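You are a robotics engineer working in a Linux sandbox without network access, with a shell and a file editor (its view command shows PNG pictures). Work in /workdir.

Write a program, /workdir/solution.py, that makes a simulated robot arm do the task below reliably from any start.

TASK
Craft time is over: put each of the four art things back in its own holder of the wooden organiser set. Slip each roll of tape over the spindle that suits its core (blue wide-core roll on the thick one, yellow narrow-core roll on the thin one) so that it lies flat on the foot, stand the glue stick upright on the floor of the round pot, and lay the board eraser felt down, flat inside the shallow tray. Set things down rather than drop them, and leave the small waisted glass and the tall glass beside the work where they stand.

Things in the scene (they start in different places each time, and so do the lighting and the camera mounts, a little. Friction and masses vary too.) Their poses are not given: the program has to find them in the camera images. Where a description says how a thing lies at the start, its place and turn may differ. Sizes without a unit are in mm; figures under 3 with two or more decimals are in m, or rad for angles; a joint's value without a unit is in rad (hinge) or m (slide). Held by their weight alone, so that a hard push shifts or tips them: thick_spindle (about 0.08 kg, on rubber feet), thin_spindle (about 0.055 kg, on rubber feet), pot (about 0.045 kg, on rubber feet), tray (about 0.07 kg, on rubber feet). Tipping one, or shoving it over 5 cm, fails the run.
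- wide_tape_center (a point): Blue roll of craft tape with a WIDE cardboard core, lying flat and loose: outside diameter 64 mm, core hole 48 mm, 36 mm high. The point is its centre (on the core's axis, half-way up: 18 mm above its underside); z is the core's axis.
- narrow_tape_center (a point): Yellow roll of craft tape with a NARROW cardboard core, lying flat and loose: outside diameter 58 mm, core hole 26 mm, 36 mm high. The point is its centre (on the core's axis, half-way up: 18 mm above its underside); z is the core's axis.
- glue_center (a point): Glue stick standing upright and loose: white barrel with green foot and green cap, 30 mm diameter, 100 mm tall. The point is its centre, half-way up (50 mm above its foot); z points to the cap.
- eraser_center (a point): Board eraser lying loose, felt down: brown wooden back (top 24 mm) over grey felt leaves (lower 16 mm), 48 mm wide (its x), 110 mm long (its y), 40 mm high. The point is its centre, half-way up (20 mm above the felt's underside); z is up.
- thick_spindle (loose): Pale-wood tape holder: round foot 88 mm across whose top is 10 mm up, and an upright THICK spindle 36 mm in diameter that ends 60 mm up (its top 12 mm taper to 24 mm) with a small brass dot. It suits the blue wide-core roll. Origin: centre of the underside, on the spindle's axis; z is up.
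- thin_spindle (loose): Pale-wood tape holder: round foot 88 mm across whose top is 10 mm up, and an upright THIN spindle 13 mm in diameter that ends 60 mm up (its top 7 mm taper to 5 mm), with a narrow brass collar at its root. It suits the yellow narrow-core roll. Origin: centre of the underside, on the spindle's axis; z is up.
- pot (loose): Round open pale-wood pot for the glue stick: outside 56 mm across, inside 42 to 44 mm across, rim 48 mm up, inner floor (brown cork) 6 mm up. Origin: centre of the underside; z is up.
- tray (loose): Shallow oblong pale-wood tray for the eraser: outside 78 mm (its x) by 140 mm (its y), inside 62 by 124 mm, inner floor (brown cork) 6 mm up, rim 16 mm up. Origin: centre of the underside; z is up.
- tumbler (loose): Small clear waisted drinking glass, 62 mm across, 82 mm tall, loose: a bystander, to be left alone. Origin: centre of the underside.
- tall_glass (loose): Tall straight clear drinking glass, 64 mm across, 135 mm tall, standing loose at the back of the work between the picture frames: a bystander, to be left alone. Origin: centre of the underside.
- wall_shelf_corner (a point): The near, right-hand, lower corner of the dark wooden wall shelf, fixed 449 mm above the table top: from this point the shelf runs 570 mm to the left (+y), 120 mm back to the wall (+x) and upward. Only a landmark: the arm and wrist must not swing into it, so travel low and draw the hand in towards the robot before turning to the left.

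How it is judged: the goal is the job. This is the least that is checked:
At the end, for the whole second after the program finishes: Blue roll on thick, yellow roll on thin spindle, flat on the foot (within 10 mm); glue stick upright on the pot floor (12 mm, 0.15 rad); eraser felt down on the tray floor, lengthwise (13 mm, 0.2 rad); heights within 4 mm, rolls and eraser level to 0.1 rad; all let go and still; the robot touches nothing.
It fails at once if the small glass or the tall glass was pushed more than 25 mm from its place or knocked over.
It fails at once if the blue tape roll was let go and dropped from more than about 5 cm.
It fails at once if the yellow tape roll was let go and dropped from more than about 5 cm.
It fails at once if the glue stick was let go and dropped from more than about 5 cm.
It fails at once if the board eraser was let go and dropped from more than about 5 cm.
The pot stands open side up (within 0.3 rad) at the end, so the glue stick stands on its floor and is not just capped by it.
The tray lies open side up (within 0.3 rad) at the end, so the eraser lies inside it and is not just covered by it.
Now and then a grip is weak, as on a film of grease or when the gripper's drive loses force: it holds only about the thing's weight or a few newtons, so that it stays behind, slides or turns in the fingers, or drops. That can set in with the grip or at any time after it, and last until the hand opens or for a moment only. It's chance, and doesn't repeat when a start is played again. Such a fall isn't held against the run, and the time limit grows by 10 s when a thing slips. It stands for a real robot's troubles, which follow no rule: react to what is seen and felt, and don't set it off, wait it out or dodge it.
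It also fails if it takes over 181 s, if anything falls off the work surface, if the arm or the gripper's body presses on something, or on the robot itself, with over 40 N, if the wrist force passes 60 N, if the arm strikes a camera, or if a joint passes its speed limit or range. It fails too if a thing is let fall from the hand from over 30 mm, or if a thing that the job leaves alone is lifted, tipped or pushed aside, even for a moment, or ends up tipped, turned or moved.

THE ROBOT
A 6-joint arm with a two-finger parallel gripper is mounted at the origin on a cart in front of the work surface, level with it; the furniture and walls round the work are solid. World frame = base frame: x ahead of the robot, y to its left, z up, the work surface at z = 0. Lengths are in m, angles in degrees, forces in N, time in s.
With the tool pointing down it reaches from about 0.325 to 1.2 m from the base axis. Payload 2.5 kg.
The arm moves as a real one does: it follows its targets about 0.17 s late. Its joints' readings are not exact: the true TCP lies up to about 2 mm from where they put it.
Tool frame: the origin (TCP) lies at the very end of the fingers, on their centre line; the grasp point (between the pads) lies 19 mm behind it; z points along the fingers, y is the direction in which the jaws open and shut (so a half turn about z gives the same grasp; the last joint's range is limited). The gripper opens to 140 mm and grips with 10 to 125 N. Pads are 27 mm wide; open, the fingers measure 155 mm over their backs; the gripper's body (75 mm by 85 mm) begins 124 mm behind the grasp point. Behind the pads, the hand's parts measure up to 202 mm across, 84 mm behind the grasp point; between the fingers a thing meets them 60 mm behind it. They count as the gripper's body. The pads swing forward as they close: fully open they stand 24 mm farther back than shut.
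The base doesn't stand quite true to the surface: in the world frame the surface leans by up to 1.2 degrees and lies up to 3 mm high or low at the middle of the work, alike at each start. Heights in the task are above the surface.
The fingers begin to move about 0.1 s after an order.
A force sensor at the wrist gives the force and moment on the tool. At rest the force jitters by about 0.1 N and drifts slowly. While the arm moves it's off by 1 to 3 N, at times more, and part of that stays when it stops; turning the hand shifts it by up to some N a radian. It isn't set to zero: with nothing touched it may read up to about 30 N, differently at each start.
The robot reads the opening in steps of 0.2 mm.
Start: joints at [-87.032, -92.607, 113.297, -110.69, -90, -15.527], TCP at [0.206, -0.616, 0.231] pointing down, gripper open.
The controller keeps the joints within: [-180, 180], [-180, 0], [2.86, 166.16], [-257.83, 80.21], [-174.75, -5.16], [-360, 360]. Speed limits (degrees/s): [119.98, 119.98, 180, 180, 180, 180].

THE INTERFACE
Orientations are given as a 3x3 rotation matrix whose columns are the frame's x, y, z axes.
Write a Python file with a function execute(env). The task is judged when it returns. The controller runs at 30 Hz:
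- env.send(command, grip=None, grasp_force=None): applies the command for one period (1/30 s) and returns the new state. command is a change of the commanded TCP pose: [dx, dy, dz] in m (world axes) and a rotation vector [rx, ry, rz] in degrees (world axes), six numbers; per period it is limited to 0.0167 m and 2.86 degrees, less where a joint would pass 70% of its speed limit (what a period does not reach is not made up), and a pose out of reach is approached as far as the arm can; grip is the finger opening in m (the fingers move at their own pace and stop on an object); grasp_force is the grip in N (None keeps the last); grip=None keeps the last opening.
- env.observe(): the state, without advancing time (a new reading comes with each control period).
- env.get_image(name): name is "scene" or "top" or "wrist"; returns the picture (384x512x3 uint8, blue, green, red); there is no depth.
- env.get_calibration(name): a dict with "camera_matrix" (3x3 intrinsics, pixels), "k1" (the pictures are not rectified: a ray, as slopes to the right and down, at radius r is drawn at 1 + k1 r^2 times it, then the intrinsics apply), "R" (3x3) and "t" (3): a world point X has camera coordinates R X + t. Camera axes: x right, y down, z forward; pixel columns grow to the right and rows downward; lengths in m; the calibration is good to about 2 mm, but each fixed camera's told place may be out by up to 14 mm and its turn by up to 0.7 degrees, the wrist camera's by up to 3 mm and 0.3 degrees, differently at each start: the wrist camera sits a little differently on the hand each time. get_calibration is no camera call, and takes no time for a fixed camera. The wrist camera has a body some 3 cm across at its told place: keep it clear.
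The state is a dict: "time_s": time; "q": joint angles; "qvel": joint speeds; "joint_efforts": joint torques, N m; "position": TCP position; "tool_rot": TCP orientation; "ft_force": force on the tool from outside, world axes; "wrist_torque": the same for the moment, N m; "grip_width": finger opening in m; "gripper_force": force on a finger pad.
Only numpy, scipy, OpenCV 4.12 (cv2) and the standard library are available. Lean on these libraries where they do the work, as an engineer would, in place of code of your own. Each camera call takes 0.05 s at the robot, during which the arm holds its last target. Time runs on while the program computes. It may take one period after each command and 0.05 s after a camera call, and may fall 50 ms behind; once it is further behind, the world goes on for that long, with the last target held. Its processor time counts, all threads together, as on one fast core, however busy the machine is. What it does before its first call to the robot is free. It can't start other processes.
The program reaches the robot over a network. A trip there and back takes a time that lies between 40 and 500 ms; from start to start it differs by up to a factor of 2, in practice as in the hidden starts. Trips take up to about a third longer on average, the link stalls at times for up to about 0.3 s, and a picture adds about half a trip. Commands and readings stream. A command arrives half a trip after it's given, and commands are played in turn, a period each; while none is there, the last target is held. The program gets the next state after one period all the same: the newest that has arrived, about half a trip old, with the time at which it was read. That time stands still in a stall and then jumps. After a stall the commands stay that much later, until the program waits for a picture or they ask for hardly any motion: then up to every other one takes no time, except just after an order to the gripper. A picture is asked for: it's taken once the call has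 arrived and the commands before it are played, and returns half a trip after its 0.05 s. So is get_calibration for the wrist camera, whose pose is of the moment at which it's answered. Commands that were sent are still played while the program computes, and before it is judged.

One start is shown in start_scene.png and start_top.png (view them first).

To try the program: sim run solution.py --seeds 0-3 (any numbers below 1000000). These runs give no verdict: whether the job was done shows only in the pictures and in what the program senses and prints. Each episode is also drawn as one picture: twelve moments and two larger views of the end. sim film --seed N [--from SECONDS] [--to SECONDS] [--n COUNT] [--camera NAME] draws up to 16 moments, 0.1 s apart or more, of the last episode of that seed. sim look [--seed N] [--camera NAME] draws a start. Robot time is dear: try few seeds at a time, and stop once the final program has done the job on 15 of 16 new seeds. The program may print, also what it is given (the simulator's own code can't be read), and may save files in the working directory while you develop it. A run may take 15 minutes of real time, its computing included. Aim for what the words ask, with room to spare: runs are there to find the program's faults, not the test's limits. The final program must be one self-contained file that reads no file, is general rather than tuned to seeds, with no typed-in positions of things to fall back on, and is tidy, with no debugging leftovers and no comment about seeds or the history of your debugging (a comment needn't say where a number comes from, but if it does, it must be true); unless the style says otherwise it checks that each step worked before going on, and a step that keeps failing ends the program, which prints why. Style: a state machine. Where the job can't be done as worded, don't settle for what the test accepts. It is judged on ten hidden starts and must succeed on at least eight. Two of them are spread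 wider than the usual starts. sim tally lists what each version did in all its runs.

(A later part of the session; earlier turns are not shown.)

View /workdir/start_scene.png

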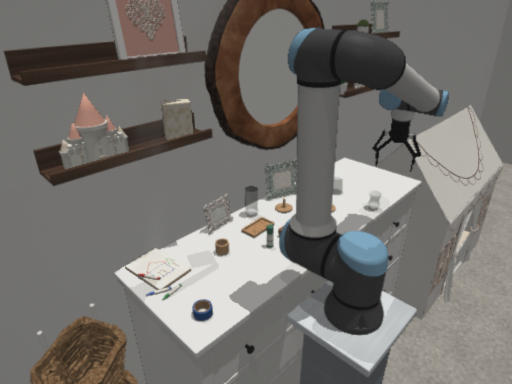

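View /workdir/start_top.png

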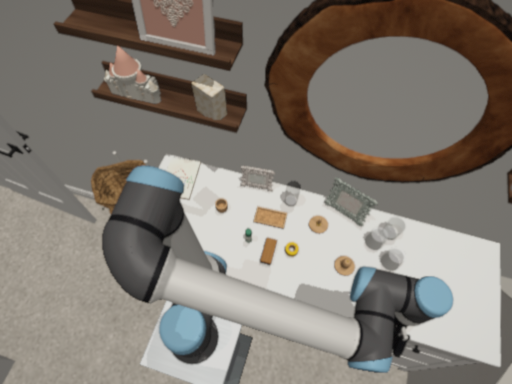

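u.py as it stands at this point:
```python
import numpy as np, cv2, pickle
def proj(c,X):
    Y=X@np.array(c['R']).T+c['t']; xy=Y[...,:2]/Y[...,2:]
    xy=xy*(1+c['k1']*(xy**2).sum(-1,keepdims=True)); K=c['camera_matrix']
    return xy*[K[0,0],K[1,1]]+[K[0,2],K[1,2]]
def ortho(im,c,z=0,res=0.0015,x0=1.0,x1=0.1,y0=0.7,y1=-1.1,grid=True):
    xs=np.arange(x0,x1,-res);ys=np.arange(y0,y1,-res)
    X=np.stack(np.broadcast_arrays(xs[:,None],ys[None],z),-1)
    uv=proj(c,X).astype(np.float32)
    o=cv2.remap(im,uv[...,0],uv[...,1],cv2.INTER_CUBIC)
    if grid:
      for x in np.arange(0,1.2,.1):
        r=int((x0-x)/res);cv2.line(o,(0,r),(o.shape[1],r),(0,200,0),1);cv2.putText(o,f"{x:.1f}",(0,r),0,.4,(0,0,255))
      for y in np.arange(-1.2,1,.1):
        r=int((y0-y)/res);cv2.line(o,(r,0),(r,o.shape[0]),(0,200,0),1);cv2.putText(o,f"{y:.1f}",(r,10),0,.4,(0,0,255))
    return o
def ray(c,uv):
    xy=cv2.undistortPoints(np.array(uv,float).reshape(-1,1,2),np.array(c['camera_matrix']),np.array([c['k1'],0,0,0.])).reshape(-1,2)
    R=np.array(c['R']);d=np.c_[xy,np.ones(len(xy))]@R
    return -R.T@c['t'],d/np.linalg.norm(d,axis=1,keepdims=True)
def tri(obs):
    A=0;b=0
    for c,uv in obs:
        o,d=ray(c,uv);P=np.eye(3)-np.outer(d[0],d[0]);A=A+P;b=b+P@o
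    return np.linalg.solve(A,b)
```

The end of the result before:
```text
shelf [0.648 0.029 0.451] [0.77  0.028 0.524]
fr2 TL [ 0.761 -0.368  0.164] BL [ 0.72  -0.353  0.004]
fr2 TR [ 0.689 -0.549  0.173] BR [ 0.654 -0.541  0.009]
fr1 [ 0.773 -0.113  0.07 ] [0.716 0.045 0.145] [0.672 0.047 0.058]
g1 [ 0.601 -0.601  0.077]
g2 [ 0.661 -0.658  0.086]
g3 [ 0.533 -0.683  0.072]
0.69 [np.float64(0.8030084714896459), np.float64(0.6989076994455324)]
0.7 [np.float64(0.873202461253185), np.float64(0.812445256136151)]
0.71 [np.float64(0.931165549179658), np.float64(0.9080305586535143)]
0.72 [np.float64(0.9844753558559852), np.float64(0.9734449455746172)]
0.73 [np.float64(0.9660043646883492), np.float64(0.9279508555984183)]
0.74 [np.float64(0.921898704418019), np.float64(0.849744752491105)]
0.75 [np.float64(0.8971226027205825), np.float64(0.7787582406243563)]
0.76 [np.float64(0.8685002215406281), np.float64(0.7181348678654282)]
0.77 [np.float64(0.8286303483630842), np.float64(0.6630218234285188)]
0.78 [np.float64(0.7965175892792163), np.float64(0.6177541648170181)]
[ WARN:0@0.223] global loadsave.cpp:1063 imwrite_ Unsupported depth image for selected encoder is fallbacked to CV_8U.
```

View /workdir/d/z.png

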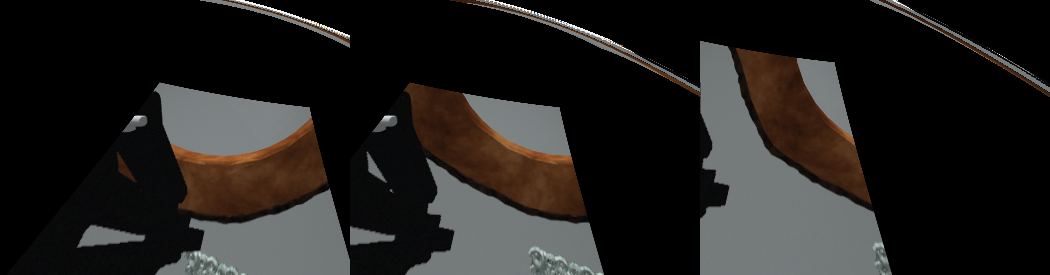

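```bash
cd /workdir; python3 -c "
from u import *
import glob
np.set_printoptions(precision=3,suppress=True,linewidth=200)
D=[pickle.load(open(f,'rb')) for f in ['d/sv2_3947.pk','d/sw1_4870.pk']]
L=[(0,2,58,213),(0,3,190,200),(0,2,440,177),(0,2,385,97),(0,0,68,153),(1,0,313,200),(1,1,320,30),(1,7,355,180),(1,7,150,108),(1,5,80,310)]
o=[]
for a,b,x,y in L:
  im=D[a][b][0].astype(np.float32);w=np.median(im[(im.min(2)>150)],axis=0);im=im*(w.mean()/w)
  p=cv2.getRectSubPix(im,(80,80),(x,y));h=cv2.cvtColor(p/255,cv2.COLOR_BGR2HSV)
  f=lambda g:cv2.applyColorMap(np.clip(g,0,255).astype(np.uint8),cv2.COLORMAP_JET)
  o.append(np.vstack([np.clip(p*2,0,255).astype(np.uint8),f(h[...,1]*500),f(h[...,1]*h[...,2]*255*10)]))
cv2.imwrite('d/z.png',cv2.resize(np.hstack(o),None,fx=2.4,fy=2.4,interpolation=0))
"
```

View /workdir/d/z.png

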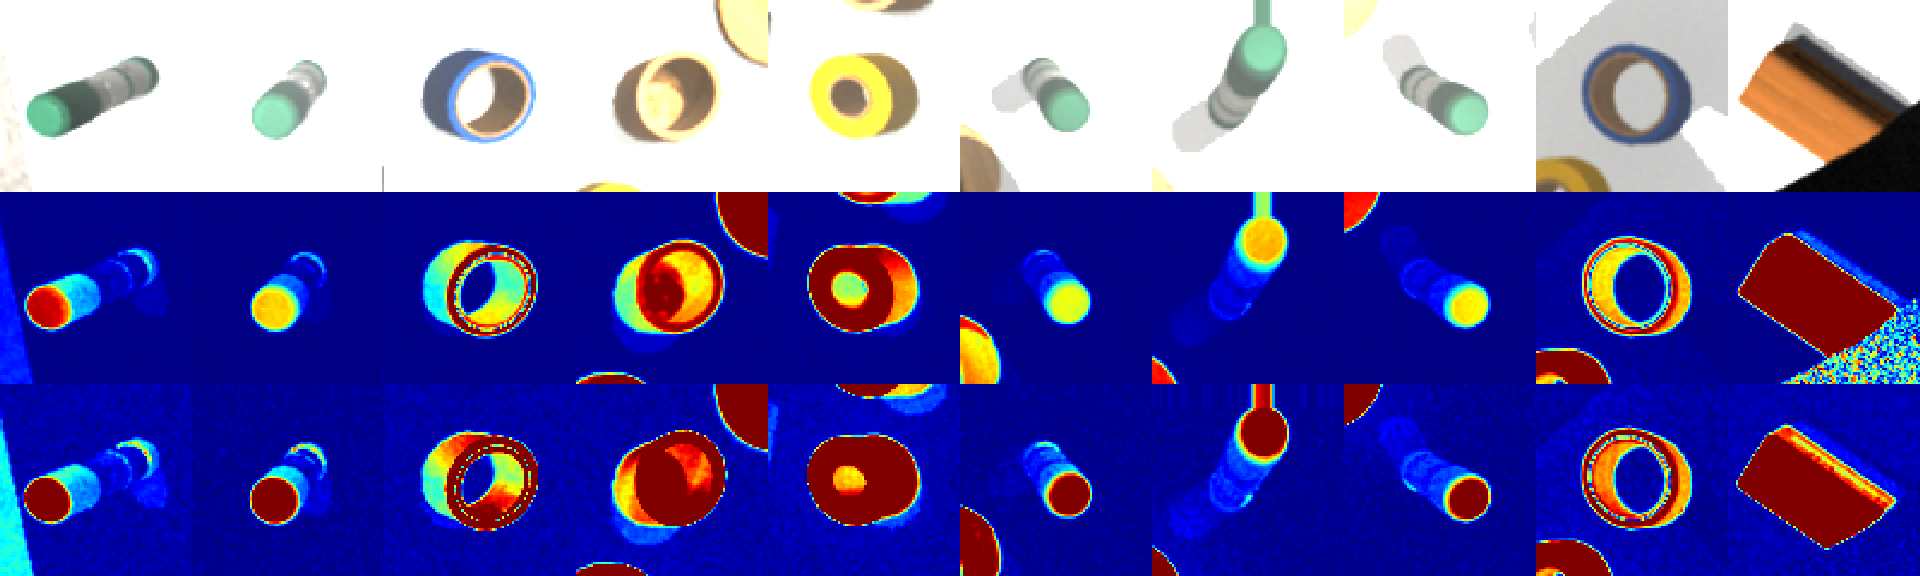

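```bash
cd /workdir; cat > p1.py <<'E'
"""Put the tape rolls, the glue stick and the eraser back in their holders.

The wrist camera surveys the table.  Solid models are fitted to the coloured silhouettes; the
same fit calibrates the camera's mount and the lean of the table.  A state machine then takes
one thing at a time and checks each step by camera, finger opening and wrist force.

Lengths are in m and angles in rad.  A pose is a 4x4 matrix.  Every body has its origin at the
centre of its underside, with z up when it stands as it should.
"""
import itertools
from dataclasses import dataclass

import cv2
import numpy as np
from scipy.optimize import least_squares, linear_sum_assignment
from scipy.spatial.transform import Rotation

cv2.setNumThreads(1)

X, Y, Z = np.eye(3)
DEG = np.pi / 180


class Failure(Exception):
    """The job cannot go on; the message says why."""


# ---------------------------------------------------------------------------------- geometry

def turn(rotvec):
    out = np.eye(4)
    out[:3, :3] = cv2.Rodrigues(np.asarray(rotvec, float))[0]
    return out


def shift(offset):
    out = np.eye(4)
    out[:3, 3] = offset
    return out


def apply(pose, points):
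    return points @ pose[:3, :3].T + pose[:3, 3]


def angle(a, b):
    return np.arctan2(np.linalg.norm(np.cross(a, b)), a @ b)


def swing(a, b):
    """The shortest rotation vector that takes direction a to direction b."""
    axis = np.cross(a, b)
    return axis / max(np.linalg.norm(axis), 1e-12) * angle(a, b)


def rings(*sections):
    """Vertices of a round body given as (radius, height) sections."""
    t = np.linspace(0, 2 * np.pi, 36, endpoint=False)
    return np.vstack([np.c_[r * np.cos(t), r * np.sin(t), np.full_like(t, z)] for r, z in sections])


def slabs(*sections):
    """Vertices of an oblong body given as (half width, half length, height) sections."""
    return np.array([(i * x, j * y, z) for x, y, z in sections for i in (-1, 1) for j in (-1, 1)])


@dataclass(eq=False)
class Body:
    """An upright cylinder or box, with what the camera needs in order to find it."""
    name: str
    size: tuple
    round: bool
    pose: np.ndarray = None
    colour: str = None
    hull: np.ndarray = None     # vertices of the coloured part
    fringe: np.ndarray = None   # further vertices, whose colour shows in some lights only

    @property
    def middle(self):
        return Z * self.size[2] / 2

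    @property
    def centre(self):
        return apply(self.pose, self.middle)

    @property
    def solid(self):
        x, y, z = np.array(self.size) / (2, 2, 1)
        return rings((x, 0), (x, z)) if self.round else slabs((x, y, 0), (x, y, z))

    def distance(self, points):
        """Signed distance of points from the body's surface."""
        p = np.abs((points - self.centre) @ self.pose[:3, :3])
        if self.round:
            p[..., 0], p[..., 1] = np.hypot(p[..., 0], p[..., 1]), 0
        p -= np.array(self.size) / 2
        return np.linalg.norm(np.maximum(p, 0), axis=-1) + np.minimum(p.max(-1), 0)


@dataclass(eq=False)
class Job:
    thing: Body
    holder: Body
    floor: float          # height in the holder at which the thing rests
    grip_height: float    # height of the fingertips on the upright thing
    tolerance: float      # sideways
    attempts: int = 0


def make_jobs():
    foot = ((.044, .001), (.044, .010))
    return [
        Job(Body("blue roll", (.064, .064, .036), True, None, "blue", rings((.032, 0), (.032, .036))),
            Body("thick spindle", (.088, .088, .060), True, None, "wood",
                 rings(*foot, (.018, .048), (.012, .060))), .010, .009, .008),
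        Job(Body("yellow roll", (.058, .058, .036), True, None, "yellow", rings((.029, 0), (.029, .036))),
            Body("thin spindle", (.088, .088, .060), True, None, "wood",
                 rings(*foot, (.0065, .053), (.0025, .060))), .010, .009, .0085),
        Job(Body("eraser", (.048, .110, .040), False, None, "brown",
                 slabs((.024, .055, .016), (.024, .055, .036), (.021, .054, .040))),
            Body("tray", (.078, .140, .016), False, None, "wood",
                 slabs((.039, .070, .001), (.039, .070, .016))), .006, .018, .011),
        Job(Body("glue stick", (.030, .030, .100), True, None, "cap",
                 rings((.0135, .100), (.0145, .098)), rings((.015, .098), (.015, .066))),
            Body("pot", (.056, .056, .048), True, None, "wood", rings((.028, .001), (.028, .048))),
            .006, .058, .010),
    ]


# The built-in furniture of the work cell, as keep-out volumes.
TABLE = np.array([[.235, -1.05], [.76, .455]])
FURNITURE = [
    Body("wall", (.2, 4., 3.), False, shift((.87, 0, -1))),
    Body("shelf", (.13, .58, .8), False, shift((.71, .315, .447))),
    Body("mirror", (.86, .86, .06), True, shift((.72, -.47, .68)) @ turn(Y * np.pi / 2)),
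    Body("left frame", (.09, .175, .145), False, shift((.73, -.03, 0))),
    Body("right frame", (.09, .21, .18), False, shift((.727, -.462, 0)) @ turn(-Z * .34)),
    Body("notebook and pens", (.28, .20, .016), False, shift((.62, .345, 0))),
    Body("ornament", (.08, .08, .09), True, shift((.60, -.60, 0))),
    Body("ornament", (.09, .09, .11), True, shift((.66, -.66, 0))),
    Body("ornament", (.09, .09, .09), True, shift((.53, -.68, 0))),
]


def on_table(point, margin=0.):
    return bool(np.all(point[:2] > TABLE[0] + margin) and np.all(point[:2] < TABLE[1] - margin))


# ------------------------------------------------------------------------------------ vision

HUES = {"blue": (195, 250), "yellow": (37.5, 65), "green": (141, 172), "wood": (12, 37.5)}
BEARINGS = rings((1, 0))[:, :2]


@dataclass(eq=False)
class Outline:
    """How far a coloured patch reaches in each direction in which its edge is in plain sight."""
    view: "View"
    normals: np.ndarray
    reach: np.ndarray     # in ray slopes
    middle: np.ndarray    # in ray slopes
    pixels: np.ndarray

    def ray(self):
        pose = self.view.pose
        direction = pose[:3, :3] @ np.r_[self.middle, 1]
        return pose[:3, 3], direction / np.linalg.norm(direction)

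    def misses(self, point):
        origin, direction = self.ray()
        return np.linalg.norm(np.cross(point - origin, direction))

    def errors(self, body, pose, to_camera=None):
        """The gaps, in pixels, between this outline and that of the body at the given pose."""
        to_camera = (self.view.to_camera if to_camera is None else to_camera) @ pose

        def gap(vertices):
            p = apply(to_camera, vertices)
            return self.reach - (p[:, :2] / p[:, 2:] @ self.normals.T).max(0)

        error = gap(body.hull)
        if body.fringe is not None:
            error -= .8 * np.clip(error, 0, np.maximum(error - gap(body.fringe), 0))
        return error * self.view.camera.focal


class Camera:
    def __init__(self, calibration, tool):
        self.matrix = np.array(calibration["camera_matrix"], float)
        self.focal = self.matrix[0, 0]
        self.k1 = calibration["k1"]
        to_camera = shift(calibration["t"])
        to_camera[:3, :3] = calibration["R"]
        self.mount = np.linalg.inv(to_camera @ tool)
        self.brown_hue = 27.5   # divides the eraser's wood from the holders'

    def slopes(self, pixels):
        pixels = np.asarray(pixels, float).reshape(-1, 1, 2)
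        return cv2.undistortPoints(pixels, self.matrix, np.array([self.k1, 0, 0, 0])).reshape(-1, 2)


def sample(image, pixels):
    pixels = np.asarray(pixels, np.float32)
    return cv2.remap(image, pixels[..., 0], pixels[..., 1], cv2.INTER_LINEAR)


class View:
    """One wrist picture, white-balanced on the table and split by colour."""

    def __init__(self, camera, image, tool):
        self.camera, self.tool = camera, tool
        self.remount()
        coarse = image[::4, ::4].reshape(-1, 3)
        white = np.median(coarse[coarse.min(1) >= np.percentile(coarse.min(1), 85)], axis=0)
        image = image * (200 / white).astype(np.float32)
        self.grey = cv2.transform(image, np.full((1, 3), 1 / 3))
        self.tint = image - self.grey[..., None]
        self.hue, saturation, value = cv2.split(cv2.cvtColor(image, cv2.COLOR_BGR2HSV))
        self.chroma = saturation * value
        self.coloured = (saturation > .16) & (self.chroma > 8)
        dark = ((value < 48) & ~self.coloured).astype(np.uint8)
        labels = cv2.connectedComponents(cv2.morphologyEx(dark, cv2.MORPH_OPEN, np.ones((4, 4))))[1]
        hand = np.isin(labels, labels[-1][labels[-1] > 0])
        self.clear = cv2.erode((~hand).astype(np.uint8), np.ones((7, 7)), borderValue=0)
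        self.found = {}

    def remount(self):
        self.pose = self.tool @ self.camera.mount
        self.to_camera = np.linalg.inv(self.pose)

    def project(self, points):
        p = apply(self.to_camera, points)
        slopes = np.clip(p[..., :2] / np.maximum(p[..., 2:], 1e-3), -1.5, 1.5)
        slopes *= 1 + self.camera.k1 * (slopes ** 2).sum(-1, keepdims=True)
        return slopes * np.diag(self.camera.matrix)[:2] + self.camera.matrix[:2, 2]

    def mask(self, colour):
        if colour == "cap":     # the cap's top is far more vivid than its side
            chroma = self.chroma * self.mask("green")
            return (chroma > np.maximum(.5 * cv2.dilate(chroma, np.ones((41, 41))), 10)).astype(np.uint8)
        if colour == "brown":
            tint = cv2.GaussianBlur(self.tint, (0, 0), 1.) + 128
            brown = cv2.cvtColor(tint, cv2.COLOR_BGR2HSV)[..., 0] < self.camera.brown_hue
            return cv2.morphologyEx(self.mask("wood") & brown, cv2.MORPH_OPEN, np.ones((5, 5)))
        low, high = HUES[colour]
        return (self.coloured & (self.hue > low) & (self.hue < high)).astype(np.uint8)

    def outlines(self, colour):
        if colour not in self.found:
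            if colour == "stick":
                self.found[colour] = self.stick_outlines()
            else:
                mask = cv2.morphologyEx(self.mask(colour), cv2.MORPH_OPEN, np.ones((3, 3))) \
                    if colour == "wood" else self.mask(colour)
                contours = cv2.findContours(mask, cv2.RETR_EXTERNAL, cv2.CHAIN_APPROX_NONE)[0]
                traced = [self.trace(c[:, 0]) for c in contours if cv2.contourArea(cv2.convexHull(c)) > 120]
                self.found[colour] = [o for o in traced if len(o.reach) >= 8]
        return self.found[colour]

    def stick_outlines(self):
        """The glue stick's green cap, band and foot taken as one patch."""
        mask = cv2.morphologyEx(self.mask("green"), cv2.MORPH_OPEN, np.ones((3, 3)))
        patches = [c for c in cv2.findContours(mask, cv2.RETR_EXTERNAL, cv2.CHAIN_APPROX_NONE)[0]
                   if cv2.contourArea(c) > 12]
        if len(patches) < 2:
            return []
        cap = max(patches, key=cv2.contourArea)
        span = 3.5 * np.sqrt(cv2.contourArea(cap))
        near = [c[:, 0] for c in patches if np.linalg.norm(c.mean(0) - cap.mean(0)) < span]
        outline = self.trace(np.vstack(near))
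        return [outline] if len(near) > 1 and len(outline.reach) >= 24 else []

    def trace(self, pixels):
        """Find the patch's outermost points, and place the edge there to a fraction of a pixel."""
        slopes = self.camera.slopes(pixels)
        tips = pixels[(slopes @ BEARINGS.T).argmax(0)]
        steps = np.arange(-1.25, 2.3, .25)
        profile = sample(self.tint, tips[:, None] + BEARINGS[:, None] * steps[:, None])
        profile -= profile[:, -1:].copy()
        contrast = (profile[:, 0] ** 2).sum(-1)
        cover = np.einsum("nsc,nc->ns", profile, profile[:, 0]) / (contrast[:, None] + 1e-6)
        edge = np.where(contrast > 30, steps[0] + .25 * (np.clip(cover, 0, 1).sum(1) - .5), .3)
        reach = (self.camera.slopes(tips + BEARINGS * edge[:, None]) * BEARINGS).sum(1)
        free = self.clear[tips[:, 1], tips[:, 0]] > 0
        return Outline(self, BEARINGS[free], reach[free], (slopes.min(0) + slopes.max(0)) / 2, pixels)


def nudge(body, pose, step, axes):
    """The pose moved, and turned about the body's centre, by six numbers along the given axes."""
    centre = apply(pose, body.middle)
    return shift(centre + axes @ step[:3]) @ turn(axes @ step[3:]) @ shift(-centre) @ pose


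def misfit(body, pose, outlines):
    """The typical gap in pixels; a few wrong edges count for little."""
    return np.mean(np.abs(np.arcsinh(np.concatenate([o.errors(body, pose) for o in outlines]))))


def fit(body, start, outlines, spread, axes=np.eye(3)):
    """Fit a pose to outlines.  spread: how far it may be from start in each of six directions."""
    spread = np.array(spread, float)
    free = np.diag(spread)[:, spread > 0]

    def residuals(p):
        pose = nudge(body, start, free @ p, axes)
        return np.r_[np.arcsinh(np.concatenate([o.errors(body, pose) for o in outlines])), p]

    step = free @ least_squares(residuals, np.zeros(free.shape[1]), max_nfev=25, ftol=1e-3).x
    return nudge(body, start, step, axes)


def match(body, pose, views, within=.02):
    """In each view, the outline that best agrees with the body at the given pose."""
    centre = apply(pose, body.hull.mean(0))
    matches = []
    for view in views:
        near = [o for o in view.outlines(body.colour) if o.misses(centre) < within]
        if near:
            matches.append(min(near, key=lambda o: misfit(body, pose, [o]) - len(o.reach) / 18))
    return matches


def sightings(views, colour):
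    """Points above the table that show a colour in two views or more, each with its outlines."""
    outlines = [o for v in views for o in v.outlines(colour) if len(o.reach) >= 26]
    if len(outlines) < 2:
        return []
    origins, directions = map(np.array, zip(*(o.ray() for o in outlines)))
    across = np.eye(3) - directions[:, :, None] * directions[:, None]
    groups = []
    for i, j in itertools.combinations(range(len(outlines)), 2):
        if np.linalg.norm(origins[i] - origins[j]) < .04 or directions[i] @ directions[j] > .995:
            continue
        point = np.linalg.solve(across[i] + across[j], across[i] @ origins[i] + across[j] @ origins[j])
        gaps = np.linalg.norm(np.einsum("nab,nb->na", across, point - origins), axis=1)
        if on_table(point) and -.03 < point[2] < .13 and gaps[i] < .008:
            members = np.flatnonzero(gaps < .014)
            groups.append((gaps[members].mean() - len(members), point, set(members)))
    taken, found = set(), []
    for _, point, members in sorted(groups, key=lambda g: g[0]):
        if not members & taken:
            taken |= members
            found.append((point, [outlines[k] for k in sorted(members)]))
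    return found


def best_fit(body, point, outlines, attitudes, spread, tries=1):
    """Fit the body about a sighted point, starting from the most promising attitudes."""
    starts = [shift(point) @ a @ shift(-body.hull.mean(0)) for a in attitudes]
    starts.sort(key=lambda s: misfit(body, s, outlines))
    poses = [fit(body, s, outlines, spread) for s in starts[:tries]]
    return min(((misfit(body, p, outlines), p) for p in poses), key=lambda r: r[0])


def headings(count, span=2 * np.pi):
    return [turn(Z * a) for a in np.linspace(0, span, count, endpoint=False)]


class Scene:
    """Where everything is, as far as the pictures tell."""

    def __init__(self, jobs):
        self.jobs = jobs
        self.bodies = [b for job in jobs for b in (job.thing, job.holder)]
        self.glasses = []
        self.plane = np.zeros(3)

    def height(self, points):
        """The table's height under the points."""
        return self.plane[0] + (points[..., :2] - (.5, -.1)) @ self.plane[1:]

    @property
    def up(self):
        normal = np.r_[-self.plane[1:], 1]
        return normal / np.linalg.norm(normal)

    def standing(self, xy, yaw=0.):
        return shift((*xy, self.height(np.asarray(xy)))) @ turn(swing(Z, self.up)) @ turn(Z * yaw)

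    def identify(self, views):
        """Find all things and holders, standing upright.  Returns the names of those not found."""
        missing = []
        for colour in ("blue", "yellow", "cap", "wood"):
            bodies = [b for b in self.bodies if b.colour.replace("brown", "wood") == colour]
            seen = sightings(views, colour)
            costs = np.full((len(bodies), len(seen) + len(bodies)), 1.1)
            poses = {}
            for (i, body), (j, (point, outlines)) in itertools.product(enumerate(bodies), enumerate(seen)):
                attitudes = headings(1 if body.round else 12, np.pi)
                start = shift(point - body.hull.mean(0))
                if abs(start[2, 3]) > .045 or misfit(body, start, outlines) > (2.6 if body.round else 3.4):
                    continue
                spread = (.03, .03, .03, 0, 0, 0 if body.round else .5)
                cost, poses[i, j] = best_fit(body, point, outlines, attitudes, spread)
                costs[i, j] = cost + 20 * max(0, abs(poses[i, j][2, 3]) - .016) - .03 * len(outlines)
            for i, j in zip(*linear_sum_assignment(costs)):
                if costs[i, j] < 1.1:
                    bodies[i].pose = poses[i, j]
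                else:
                    missing.append(bodies[i].name)
        return missing

    def calibrate(self, views):
        """Adjust the camera's mount, the table's plane and all poses to agree with all views."""
        camera = views[0].camera
        seen = [[o for o in match(b, b.pose, views) if misfit(b, b.pose, [o]) < 1.6] for b in self.bodies]
        starts = np.array([(*b.pose[:2, 3], np.arctan2(b.pose[1, 0], b.pose[0, 0])) for b in self.bodies])
        spread = np.array([.002] * 3 + [.2 * DEG] * 3 + [.004, .02, .02])
        mount = camera.mount
        from_world = {v: np.linalg.inv(v.tool) for v in views}

        def residuals(p):
            shared = p[:9] * spread
            camera.mount = mount @ shift(shared[:3]) @ turn(shared[3:6])
            from_tool = np.linalg.inv(camera.mount)
            self.plane = shared[6:]
            errors = []
            for body, outlines, at in zip(self.bodies, seen, starts + p[9:].reshape(-1, 3) * (.02, .02, .3)):
                body.pose = self.standing(at[:2], 0 if body.round else at[2])
                errors += [o.errors(body, body.pose, from_tool @ from_world[o.view]) for o in outlines]
            return np.r_[np.arcsinh(np.concatenate(errors)), 2 * p[:9], p[9:]]

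        residuals(least_squares(residuals, np.zeros(9 + starts.size), max_nfev=12, ftol=1e-3).x)
        for view in views:
            view.remount()
        self.tell_spindles_apart(views)
        eraser = next(job for job in self.jobs if job.thing.colour == "brown")
        hues = []
        for body in (eraser.thing, eraser.holder):
            top = apply(body.pose, rings((.008, body.size[2]), (.014, body.size[2])))
            hues.append(np.median([sample(o.view.hue, o.view.project(top)[None])
                                   for o in seen[self.bodies.index(body)]]))
        camera.brown_hue = np.mean(hues)
        for view in views:
            view.found.pop("brown", None)

    def tell_spindles_apart(self, views):
        """The feet are alike, but only the thin spindle has a brass collar round its root."""
        thick, thin = (b for b in self.bodies if "spindle" in b.name)

        def brass(pose):
            collar, tip = apply(pose, rings((.008, .012))), apply(pose, Z * .06)
            shares = []
            for outline in match(thin, pose, views):
                view = outline.view
                pixels = view.project(collar)
                away = np.linalg.norm(pixels - view.project(tip), axis=1) > 4
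                shares.append(np.mean(away * sample(view.mask("yellow").astype(np.float32), pixels[None])))
            return np.mean(shares)

        if brass(thick.pose) > brass(thin.pose):
            thick.pose, thin.pose = thin.pose, thick.pose

    def find_glasses(self, views):
        """Glass has no colour: look for circles that the views agree on at the rim's height."""
        cell = .002
        xs, ys = np.arange(.22, .80, cell), np.arange(-.70, .48, cell)
        grid = np.stack(np.meshgrid(xs, ys, [0.], indexing="ij"), -1)[:, :, 0]
        usable = [v.clear & ~cv2.dilate(v.coloured.astype(np.uint8), np.ones((5, 5))) & 1 for v in views]
        self.glasses = []
        for name, width, height in (("tall glass", .064, .135), ("small glass", .062, .082)):
            grid[..., 2] = self.height(grid) + height
            edges, count = np.zeros((2, *grid.shape[:2]), np.float32), 1.
            for view, mask in zip(views, usable):
                pixels = cv2.resize(view.project(grid[2::5, 2::5]), grid.shape[1::-1]).astype(np.float32)
                valid = sample(mask, pixels)
                plan = sample(view.grey, pixels)
                dx, dy = cv2.Scharr(plan, -1, 0, 1, scale=1 / 32), cv2.Scharr(plan, -1, 1, 0, scale=1 / 32)
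                weight = valid / (dx * dx + dy * dy + 4)
                edges += (dx * dx - dy * dy) * weight, 2 * dx * dy * weight
                count = count + valid.astype(np.float32)
            u, v = np.mgrid[-20:21, -20:21] * cell
            ring = np.exp(-((np.hypot(u, v) - width / 2 + .001) / .002) ** 2)
            bearing = 2 * np.arctan2(v, u)
            score = sum(cv2.filter2D(e / count, -1, ring * k / ring.sum())
                        for e, k in zip(edges, (np.cos(bearing), np.sin(bearing))))
            grid[..., 2] = 0
            for other in FURNITURE + self.glasses:
                score[::1] *= other.distance(grid + Z * .01) > .015
            best = np.unravel_index(score.argmax(), score.shape)
            self.dbg = getattr(self, "dbg", []) + [score]
            if score[best] < .12:
                return [name]
            self.glasses.append(Body(name, (width + .006, width + .006, height), True,
                                     self.standing(grid[best][:2])))
        return []
E
cat > t1.py <<'E'
import pickle,glob,time,sys
from p1 import *
np.set_printoptions(precision=4,suppress=True,linewidth=200)
def T(s):
    t=shift(s['position']);t[:3,:3]=s['tool_rot'];return t
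M=[]
for f in sorted(glob.glob('d/s[vw]*pk')):
    d=pickle.load(open(f,'rb'))[:8];t0=time.process_time()
    cam=Camera(d[0][1],T(d[0][2]));m0=cam.mount
    V=[View(cam,im,T(s)) for im,c,s in d];t1=time.process_time()
    S=Scene(make_jobs());miss=S.identify(V);t2=time.process_time()
    print(f,miss)
    if miss: continue
    before=[b.pose.copy() for b in S.bodies]
    S.calibrate(V);t3=time.process_time();g=S.find_glasses(V);t4=time.process_time()
    dm=np.linalg.inv(m0)@cam.mount
    print('times',np.diff([t0,t1,t2,t3,t4]),'plane',S.plane,'mount',dm[:3,3],Rotation.from_matrix(dm[:3,:3]).as_rotvec(degrees=True),cam.brown_hue)
    for b,p in zip(S.bodies,before):
        O=match(b,b.pose,V)
        fr=fit(b,b.pose,O,(.03,.03,.03,0,0,0))
        print(f'{b.name:14}',b.pose[:3,3],(p-b.pose)[:3,3]*1e3,'free',(fr-b.pose)[:3,3]*1e3,' '.join(f'{misfit(b,b.pose,[o]):.2f}/{np.median(o.errors(b,b.pose)):+.1f}' for o in O))
    for b,sc in zip(S.glasses,S.dbg):
        s2=sc.copy();cv2.circle(s2,[int(i) for i in np.unravel_index(sc.argmax(),sc.shape)[::-1]],12,0,-1);print(b.name,b.pose[:3,3],sc.max(),s2.max())
    print(g)
    M.append(np.hstack([np.clip(x[::-1,::-1]*500,0,255).astype(np.uint8) for x in S.dbg+S.dbg][:2]))
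cv2.imwrite('d/z.png',np.vstack(M))
E
python3 t1.py
```

```text
d/sv0_3898.pk ['tray']
d/sv1_5900.pk ['eraser']
d/sv2_3947.pk []
times [0.0454 0.2744 1.9423 1.4943] plane [-0.0033 -0.0013  0.0103] mount [-0.0023  0.0005 -0.0007] [-0.135   0.1346  0.1609] 28.521309
blue roll      [ 0.4087 -0.28   -0.0051] [ 0.2341 -0.8492 -0.9286] free [0.0295 0.0231 0.1636] 0.41/-0.3 0.37/-0.3 0.37/-0.3 0.33/-0.3 0.34/-0.3
thick spindle  [ 0.5144  0.1133 -0.0011] [ 0.1063 -0.9353  0.3985] free [-0.0187 -0.0942  0.2934] 0.71/-0.7 0.42/-0.5 0.62/-0.6 0.65/-0.8 0.86/-0.9
yellow roll    [ 0.4529 -0.1356 -0.0036] [ 0.1862 -0.8385  0.4809] free [ 0.0175 -0.0136  0.3454] 0.51/-0.3 0.41/-0.4 0.32/-0.3 0.69/-0.6 0.46/-0.4 0.66/-0.5 0.35/-0.3
thin spindle   [ 0.6041 -0.2476 -0.005 ] [ 0.5271 -0.0855 -0.1793] free [-0.0754  0.0189  0.2746] 0.82/-0.9 0.43/-0.3 0.70/-0.6 0.45/-0.5 0.65/-0.6
eraser         [ 0.4692 -0.0227 -0.0025] [ 0.17   -1.3951 -0.5385] free [ 0.0396  0.0694 -1.3579] 1.33/-2.1 0.94/-1.2 1.02/-1.3 1.06/-1.1 0.98/-1.1 1.03/-1.3 1.02/-1.4
tray           [ 0.5887 -0.4085 -0.0066] [ 2.024  -1.491  -6.3228] free [ 0.9177 -1.3268 -3.9769] 1.12/-1.5 0.71/-0.7 0.88/-1.0
glue stick     [0.3603 0.3532 0.0015] [ 0.3912 -1.53   -2.0307] free [-0.6542  1.1762 -2.1015] 0.47/-0.5 0.48/-0.5
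pot            [ 0.5362 -0.1655 -0.004 ] [-0.2046 -0.8388  1.6899] free [-0.2073 -0.179   2.2257] 0.89/-0.7 0.53/-0.4 0.62/-0.4 1.53/-2.3 0.70/-0.6 0.63/-0.7 0.55/-0.5
tall glass [ 0.716  -0.182  -0.0045] 0.43980688 0.32003883
small glass [ 0.434  -0.506  -0.0074] 0.46955663 0.18905759
[]
d/sw0_5900.pk ['eraser']
d/sw1_4870.pk ['eraser']
d/sw2_3898.pk []
times [0.5693 0.3116 2.2588 1.1083] plane [-0.0045  0.0037  0.01  ] mount [-0.0018 -0.0012  0.0001] [0.1034 0.2454 0.2731] 27.523487
blue roll      [ 0.5172 -0.1426 -0.0049] [-1.386   1.111   0.7992] free [-0.004  -0.0007  0.1553] 0.41/-0.5 0.59/-0.6 0.52/-0.5 0.37/-0.4 0.40/-0.4 0.31/-0.3
thick spindle  [ 0.5436  0.0298 -0.0031] [-2.0181  1.3356  0.9993] free [-0.0243 -0.0663  0.2537] 0.44/-0.5 0.78/-0.8 0.50/-0.6 0.65/-0.7 0.72/-0.5
yellow roll    [ 0.5056 -0.308  -0.0066] [-0.5446  1.4996  1.3522] free [ 0.0129 -0.0913 -0.4984] 0.27/-0.2 0.60/-0.6 0.44/-0.4 0.46/-0.5
thin spindle   [ 0.4884 -0.5035 -0.0086] [-0.3357  1.9471  2.4261] free [0.0109 0.1501 0.6027] 0.35/-0.2 0.47/-0.3 0.57/-0.4
eraser         [ 0.429   0.1093 -0.0027] [-1.4538  0.3993  1.4062] free [-0.1714 -0.6447 -0.819 ] 1.06/-1.3 1.06/-1.2 2.60/-8.0 1.25/-1.9 1.11/-1.3
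tray           [ 0.6693 -0.2435 -0.0053] [-0.4655  1.6193 -2.5493] free [ 0.9385 -0.1037 -3.4909] 0.72/-0.7 0.85/-1.0 0.60/-0.7
glue stick     [ 0.4448  0.3337 -0.0004] [-2.6017  0.2219  0.1662] free [-0.2304  0.6033 -1.3048] 0.41/-0.4 0.24/-0.1 0.26/-0.2
pot            [ 0.5765  0.1297 -0.0019] [-1.1542  0.247   1.307 ] free [-0.4386 -0.6565  4.4251] 0.66/-0.7 1.07/-1.3 0.76/-0.8 0.62/-0.6 1.18/-1.6 1.30/-2.0
tall glass [ 0.636  -0.116  -0.0042] 0.45914656 0.22973235
small glass [ 0.39   -0.586  -0.0098] 0.4859573 0.23340973
[]
```

```bash
cd /workdir; cat > t2.py <<'E'
import pickle,glob,time,sys
from p1 import *
np.set_printoptions(precision=2,suppress=True,linewidth=200)
def T(s):
    t=shift(s['position']);t[:3,:3]=s['tool_rot'];return t
D=[]
for f in sorted(glob.glob('d/s[vw]*pk')):
    d=pickle.load(open(f,'rb'))[:8]
    cam=Camera(d[0][1],T(d[0][2]))
    V=[View(cam,im,T(s)) for im,c,s in d]
    S=Scene(make_jobs());miss=S.identify(V)
    if miss: print(f,miss);continue
    S.calibrate(V);D.append((S,V))
spec={0:(rings,[(32,0),(32,36)]),2:(rings,[(29,0),(29,36)]),1:(rings,[(44,2),(44,10),(12,60)]),3:(rings,[(44,2),(44,10),(2.5,60)]),4:(slabs,[(24,55,16),(24,55,33),(21,54,40)]),5:(slabs,[(39,70,2),(39,70,16)]),6:(rings,[(13.5,100),(14.5,98)]),7:(rings,[(28,2),(28,24),(28,48)])}
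for k,(fn,p0) in spec.items():
    p0=np.array(p0,float);O=[[o for o in match(S.bodies[k],S.bodies[k].pose,V) if misfit(S.bodies[k],S.bodies[k].pose,[o])<1.7] for S,V in D]
    def res(p):
        h=fn(*((p0+p[:p0.size].reshape(p0.shape))/1e3));r=[]
        for (S,V),os,q in zip(D,O,p[p0.size:].reshape(-1,3)):
            b=S.bodies[k];b.hull=h;P=b.pose@shift((q[0]/1e3,q[1]/1e3,0))@turn(Z*q[2]*.01)
            r+=[np.arcsinh(o.errors(b,P)+.3) for o in os]
        w=np.ones(p0.shape)*.3;w[-1,-1]=20
        return np.r_[np.concatenate(r),p[:p0.size]*w.ravel(),p[p0.size:]*.1]
    r=least_squares(res,np.zeros(p0.size+3*len(D)),diff_step=None)
    print(D[0][0].bodies[k].name,(p0+r.x[:p0.size].reshape(p0.shape)).round(1).tolist(),np.abs(r.fun).mean())
E
python3 t2.py
```

```text
d/sv0_3898.pk ['tray']
d/sv1_5900.pk ['eraser']
d/sw0_5900.pk ['eraser']
d/sw1_4870.pk ['eraser']
blue roll [[31.8, 0.6], [32.0, 36.0]] 0.21194643522378395
yellow roll [[28.9, 2.7], [29.0, 36.0]] 0.24975404432495335
thick spindle [[43.5, 5.4], [43.9, 9.5], [13.2, 60.0]] 0.2086773641056755
thin spindle [[41.7, 2.2], [44.1, 10.9], [2.5, 60.0]] 0.20726255637765376
eraser [[22.4, 54.3, 20.1], [24.3, 50.7, 34.0], [21.7, 53.5, 40.0]] 0.3519442608706553
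tray [[38.5, 69.4, 4.2], [38.0, 69.5, 16.0]] 0.37842365001708855
glue stick [[13.0, 99.6], [14.3, 98.0]] 0.20818363767505774
pot [[27.1, 4.9], [27.6, 24.0], [28.0, 48.0]] 0.29232283864161407
```

```bash
cd /workdir; python3 - <<'E'
s=open('p1.py').read()
s=s.replace("foot = ((.044, .001), (.044, .010))","foot = ((.043, .004), (.044, .010))")
s=s.replace("slabs((.024, .055, .016), (.024, .055, .036), (.021, .054, .040))","slabs((.0225, .054, .018), (.023, .054, .036), (.021, .054, .040))")
s=s.replace("slabs((.039, .070, .001), (.039, .070, .016))","slabs((.0385, .0695, .004), (.0385, .0695, .016))")
s=s.replace("rings((.028, .001), (.028, .048))","rings((.0272, .005), (.028, .048))")
s=s.replace("rings((.0135, .100), (.0145, .098))","rings((.013, .100), (.0143, .098))")
s=s.replace("rings((.029, 0), (.029, .036))","rings((.029, .001), (.029, .036))")
s=s.replace("np.where(contrast > 30, steps[0] + .25 * (np.clip(cover, 0, 1).sum(1) - .5), .3)","np.where(contrast > 30, .25 * np.clip(cover, 0, 1).sum(1) - 1.1, .5)")
open('p1.py','w').write(s)
s=open('t2.py').read()
s=s.replace("[(24,55,16),(24,55,33),(21,54,40)]","[(22.5,54,18),(24,54,33),(21,54,40)]").replace("+.3)",")")
s+='''
o=[]
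for S,V in D:
  b=S.bodies[4];r=[]
  for x in (match(b,b.pose,V)*5)[:5]:
    v=x.view;c=v.project(b.centre);im=np.clip(v.tint+v.grey[...,None],0,255).astype(np.uint8)
    m=cv2.resize(cv2.getRectSubPix(im,(100,100),tuple(np.round(c))),None,fx=3,fy=3,interpolation=0)
    for p in x.pixels: cv2.circle(m,tuple(((p-np.round(c)+50)*3).astype(int)),0,(0,255,0))
    for p in v.project(apply(b.pose,b.hull)): cv2.circle(m,tuple(((p-np.round(c)+50)*3).astype(int)),1,(255,0,0))
    r.append(m)
  o.append(np.hstack(r))
cv2.imwrite('d/z2.png',np.vstack(o))
'''
open('t2.py','w').write(s)
E
python3 t2.py; python3 t1.py
```

View /workdir/d/z2.png

```text
d/sv0_3898.pk ['tray']
d/sv1_5900.pk ['eraser']
d/sw0_5900.pk ['eraser']
d/sw1_4870.pk ['eraser']
blue roll [[31.8, 0.1], [31.8, 36.0]] 0.20258137536133428
yellow roll [[28.9, 2.0], [28.7, 36.0]] 0.24023646851782374
thick spindle [[43.5, 5.4], [43.8, 9.7], [13.0, 60.0]] 0.19344400344370175
thin spindle [[42.5, 3.1], [44.0, 10.1], [2.5, 60.0]] 0.18622746702403933
eraser [[22.3, 54.2, 19.5], [24.3, 50.0, 34.7], [21.6, 53.4, 40.0]] 0.3342471213535461
tray [[38.5, 69.4, 4.0], [37.9, 69.3, 16.0]] 0.37582970277158406
glue stick [[12.9, 99.5], [13.9, 98.0]] 0.08932693956449825
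pot [[27.1, 4.8], [27.5, 24.0], [27.9, 48.0]] 0.26052714919279163
d/sv0_3898.pk ['tray']
d/sv1_5900.pk ['eraser']
d/sv2_3947.pk []
times [0.0472 0.2871 1.9048 1.0652] plane [-0.0028 -0.0014  0.0086] mount [-0.0023  0.0006 -0.0006] [-0.1376  0.1468  0.1521] 28.512186
blue roll      [ 0.4088 -0.2799 -0.0042] [ 0.2502 -0.8862 -1.204 ] free [0.     0.0001 0.0005] 0.25/-0.1 0.27/-0.1 0.17/-0.1 0.24/-0.1 0.21/-0.2
thick spindle  [ 0.5143  0.1125 -0.001 ] [ 0.4571 -0.6862 -0.2347] free [-0.0001 -0.0001  0.0002] 0.25/-0.1 0.15/-0.1 0.22/-0.0 0.22/-0.1 0.26/-0.1
yellow roll    [ 0.4529 -0.1357 -0.003 ] [ 0.2942 -0.7227 -0.2823] free [-0.0052  0.0029 -0.0949] 0.33/-0.2 0.28/-0.2 0.22/-0.0 0.35/-0.3 0.25/-0.2 0.54/-0.2 0.23/-0.1
thin spindle   [ 0.6033 -0.2474 -0.0042] [ 1.0626 -0.187  -0.4916] free [-0.0667  0.0172  0.2563] 0.30/-0.1 0.17/-0.0 0.14/-0.0 0.20/-0.0 0.26/-0.1
eraser         [ 0.4693 -0.0237 -0.0021] [ 0.42   -0.9689  0.4817] free [-0.0067 -0.0223  0.0595] 0.45/-0.2 0.35/-0.1 0.36/-0.3 0.49/-0.3 0.37/-0.1 0.29/-0.1 0.43/-0.0
tray           [ 0.5883 -0.4077 -0.0056] [ 1.7664 -0.912  -4.0578] free [ 0.3494 -0.4316 -1.5327] 0.77/-0.8 0.35/+0.0 0.44/-0.0
glue stick     [0.3601 0.3531 0.0013] [ 0.8541 -1.7367 -1.0311] free [-0.338   0.5883 -1.1753] 0.13/-0.1 0.13/-0.1
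pot            [ 0.5357 -0.1657 -0.0034] [-0.0255 -0.7432  0.6288] free [-0.0227  0.0239  0.1196] 0.34/+0.1 0.27/-0.1 0.24/+0.2 0.26/+0.1 0.16/-0.0 0.33/+0.1 0.25/-0.1
tall glass [ 0.714  -0.182  -0.0038] 0.44404978 0.32738766
small glass [ 0.434  -0.506  -0.0062] 0.47984284 0.18814221
[]
d/sw0_5900.pk ['eraser']
d/sw1_4870.pk ['eraser']
d/sw2_3898.pk []
times [0.8957 0.3062 1.8568 1.5137] plane [-0.0038 -0.0024  0.0068] mount [-0.0018 -0.0009 -0.0001] [0.1219 0.2591 0.2927] 27.553226
blue roll      [ 0.517  -0.1427 -0.0041] [-1.1468  1.0791  0.7874] free [ 0.0039 -0.0022 -0.133 ] 0.22/-0.2 0.36/-0.3 0.22/-0.1 0.19/-0.1 0.28/-0.1 0.15/-0.0
thick spindle  [ 0.5434  0.0295 -0.003 ] [-1.9218  1.5772  0.1498] free [ 0.0026  0.0047 -0.0255] 0.20/-0.1 0.26/-0.2 0.33/-0.3 0.27/+0.1 0.29/+0.0
yellow roll    [ 0.5053 -0.3078 -0.0052] [-0.2585  1.5813  1.2621] free [ 0.0033 -0.039  -0.198 ] 0.20/-0.0 0.36/-0.3 0.34/-0.4 0.24/-0.2
thin spindle   [ 0.4883 -0.5026 -0.0065] [-0.3815  1.582   0.7185] free [-0.0051 -0.0686 -0.25  ] 0.16/+0.1 0.17/+0.0 0.14/-0.0
eraser         [ 0.4293  0.1079 -0.0022] [-1.2457  1.0704  2.038 ] free [ 0.0246 -0.0821  0.3033] 0.43/-0.4 0.44/-0.2 0.55/-0.5 0.54/-0.1
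tray           [ 0.669  -0.2436 -0.0052] [-0.9989  1.7937  0.0965] free [ 0.0882 -0.0241 -0.3187] 0.31/+0.1 0.28/-0.2 0.25/-0.0
glue stick     [ 0.4439  0.3338 -0.0007] [-1.5606  0.2658  1.0024] free [-0.0463  0.1101 -0.3474] 0.16/-0.1 0.08/+0.0 0.10/+0.1
pot            [ 0.5759  0.1289 -0.0024] [-0.778   1.3797  0.313 ] free [-0.0104 -0.0102  0.0661] 0.22/-0.0 0.37/-0.3 0.22/-0.1 0.19/+0.0 0.15/+0.1 0.45/-0.5
tall glass [ 0.636  -0.116  -0.0042] 0.46250817 0.23837113
small glass [ 0.39   -0.584  -0.0069] 0.50708526 0.22115907
[]
```

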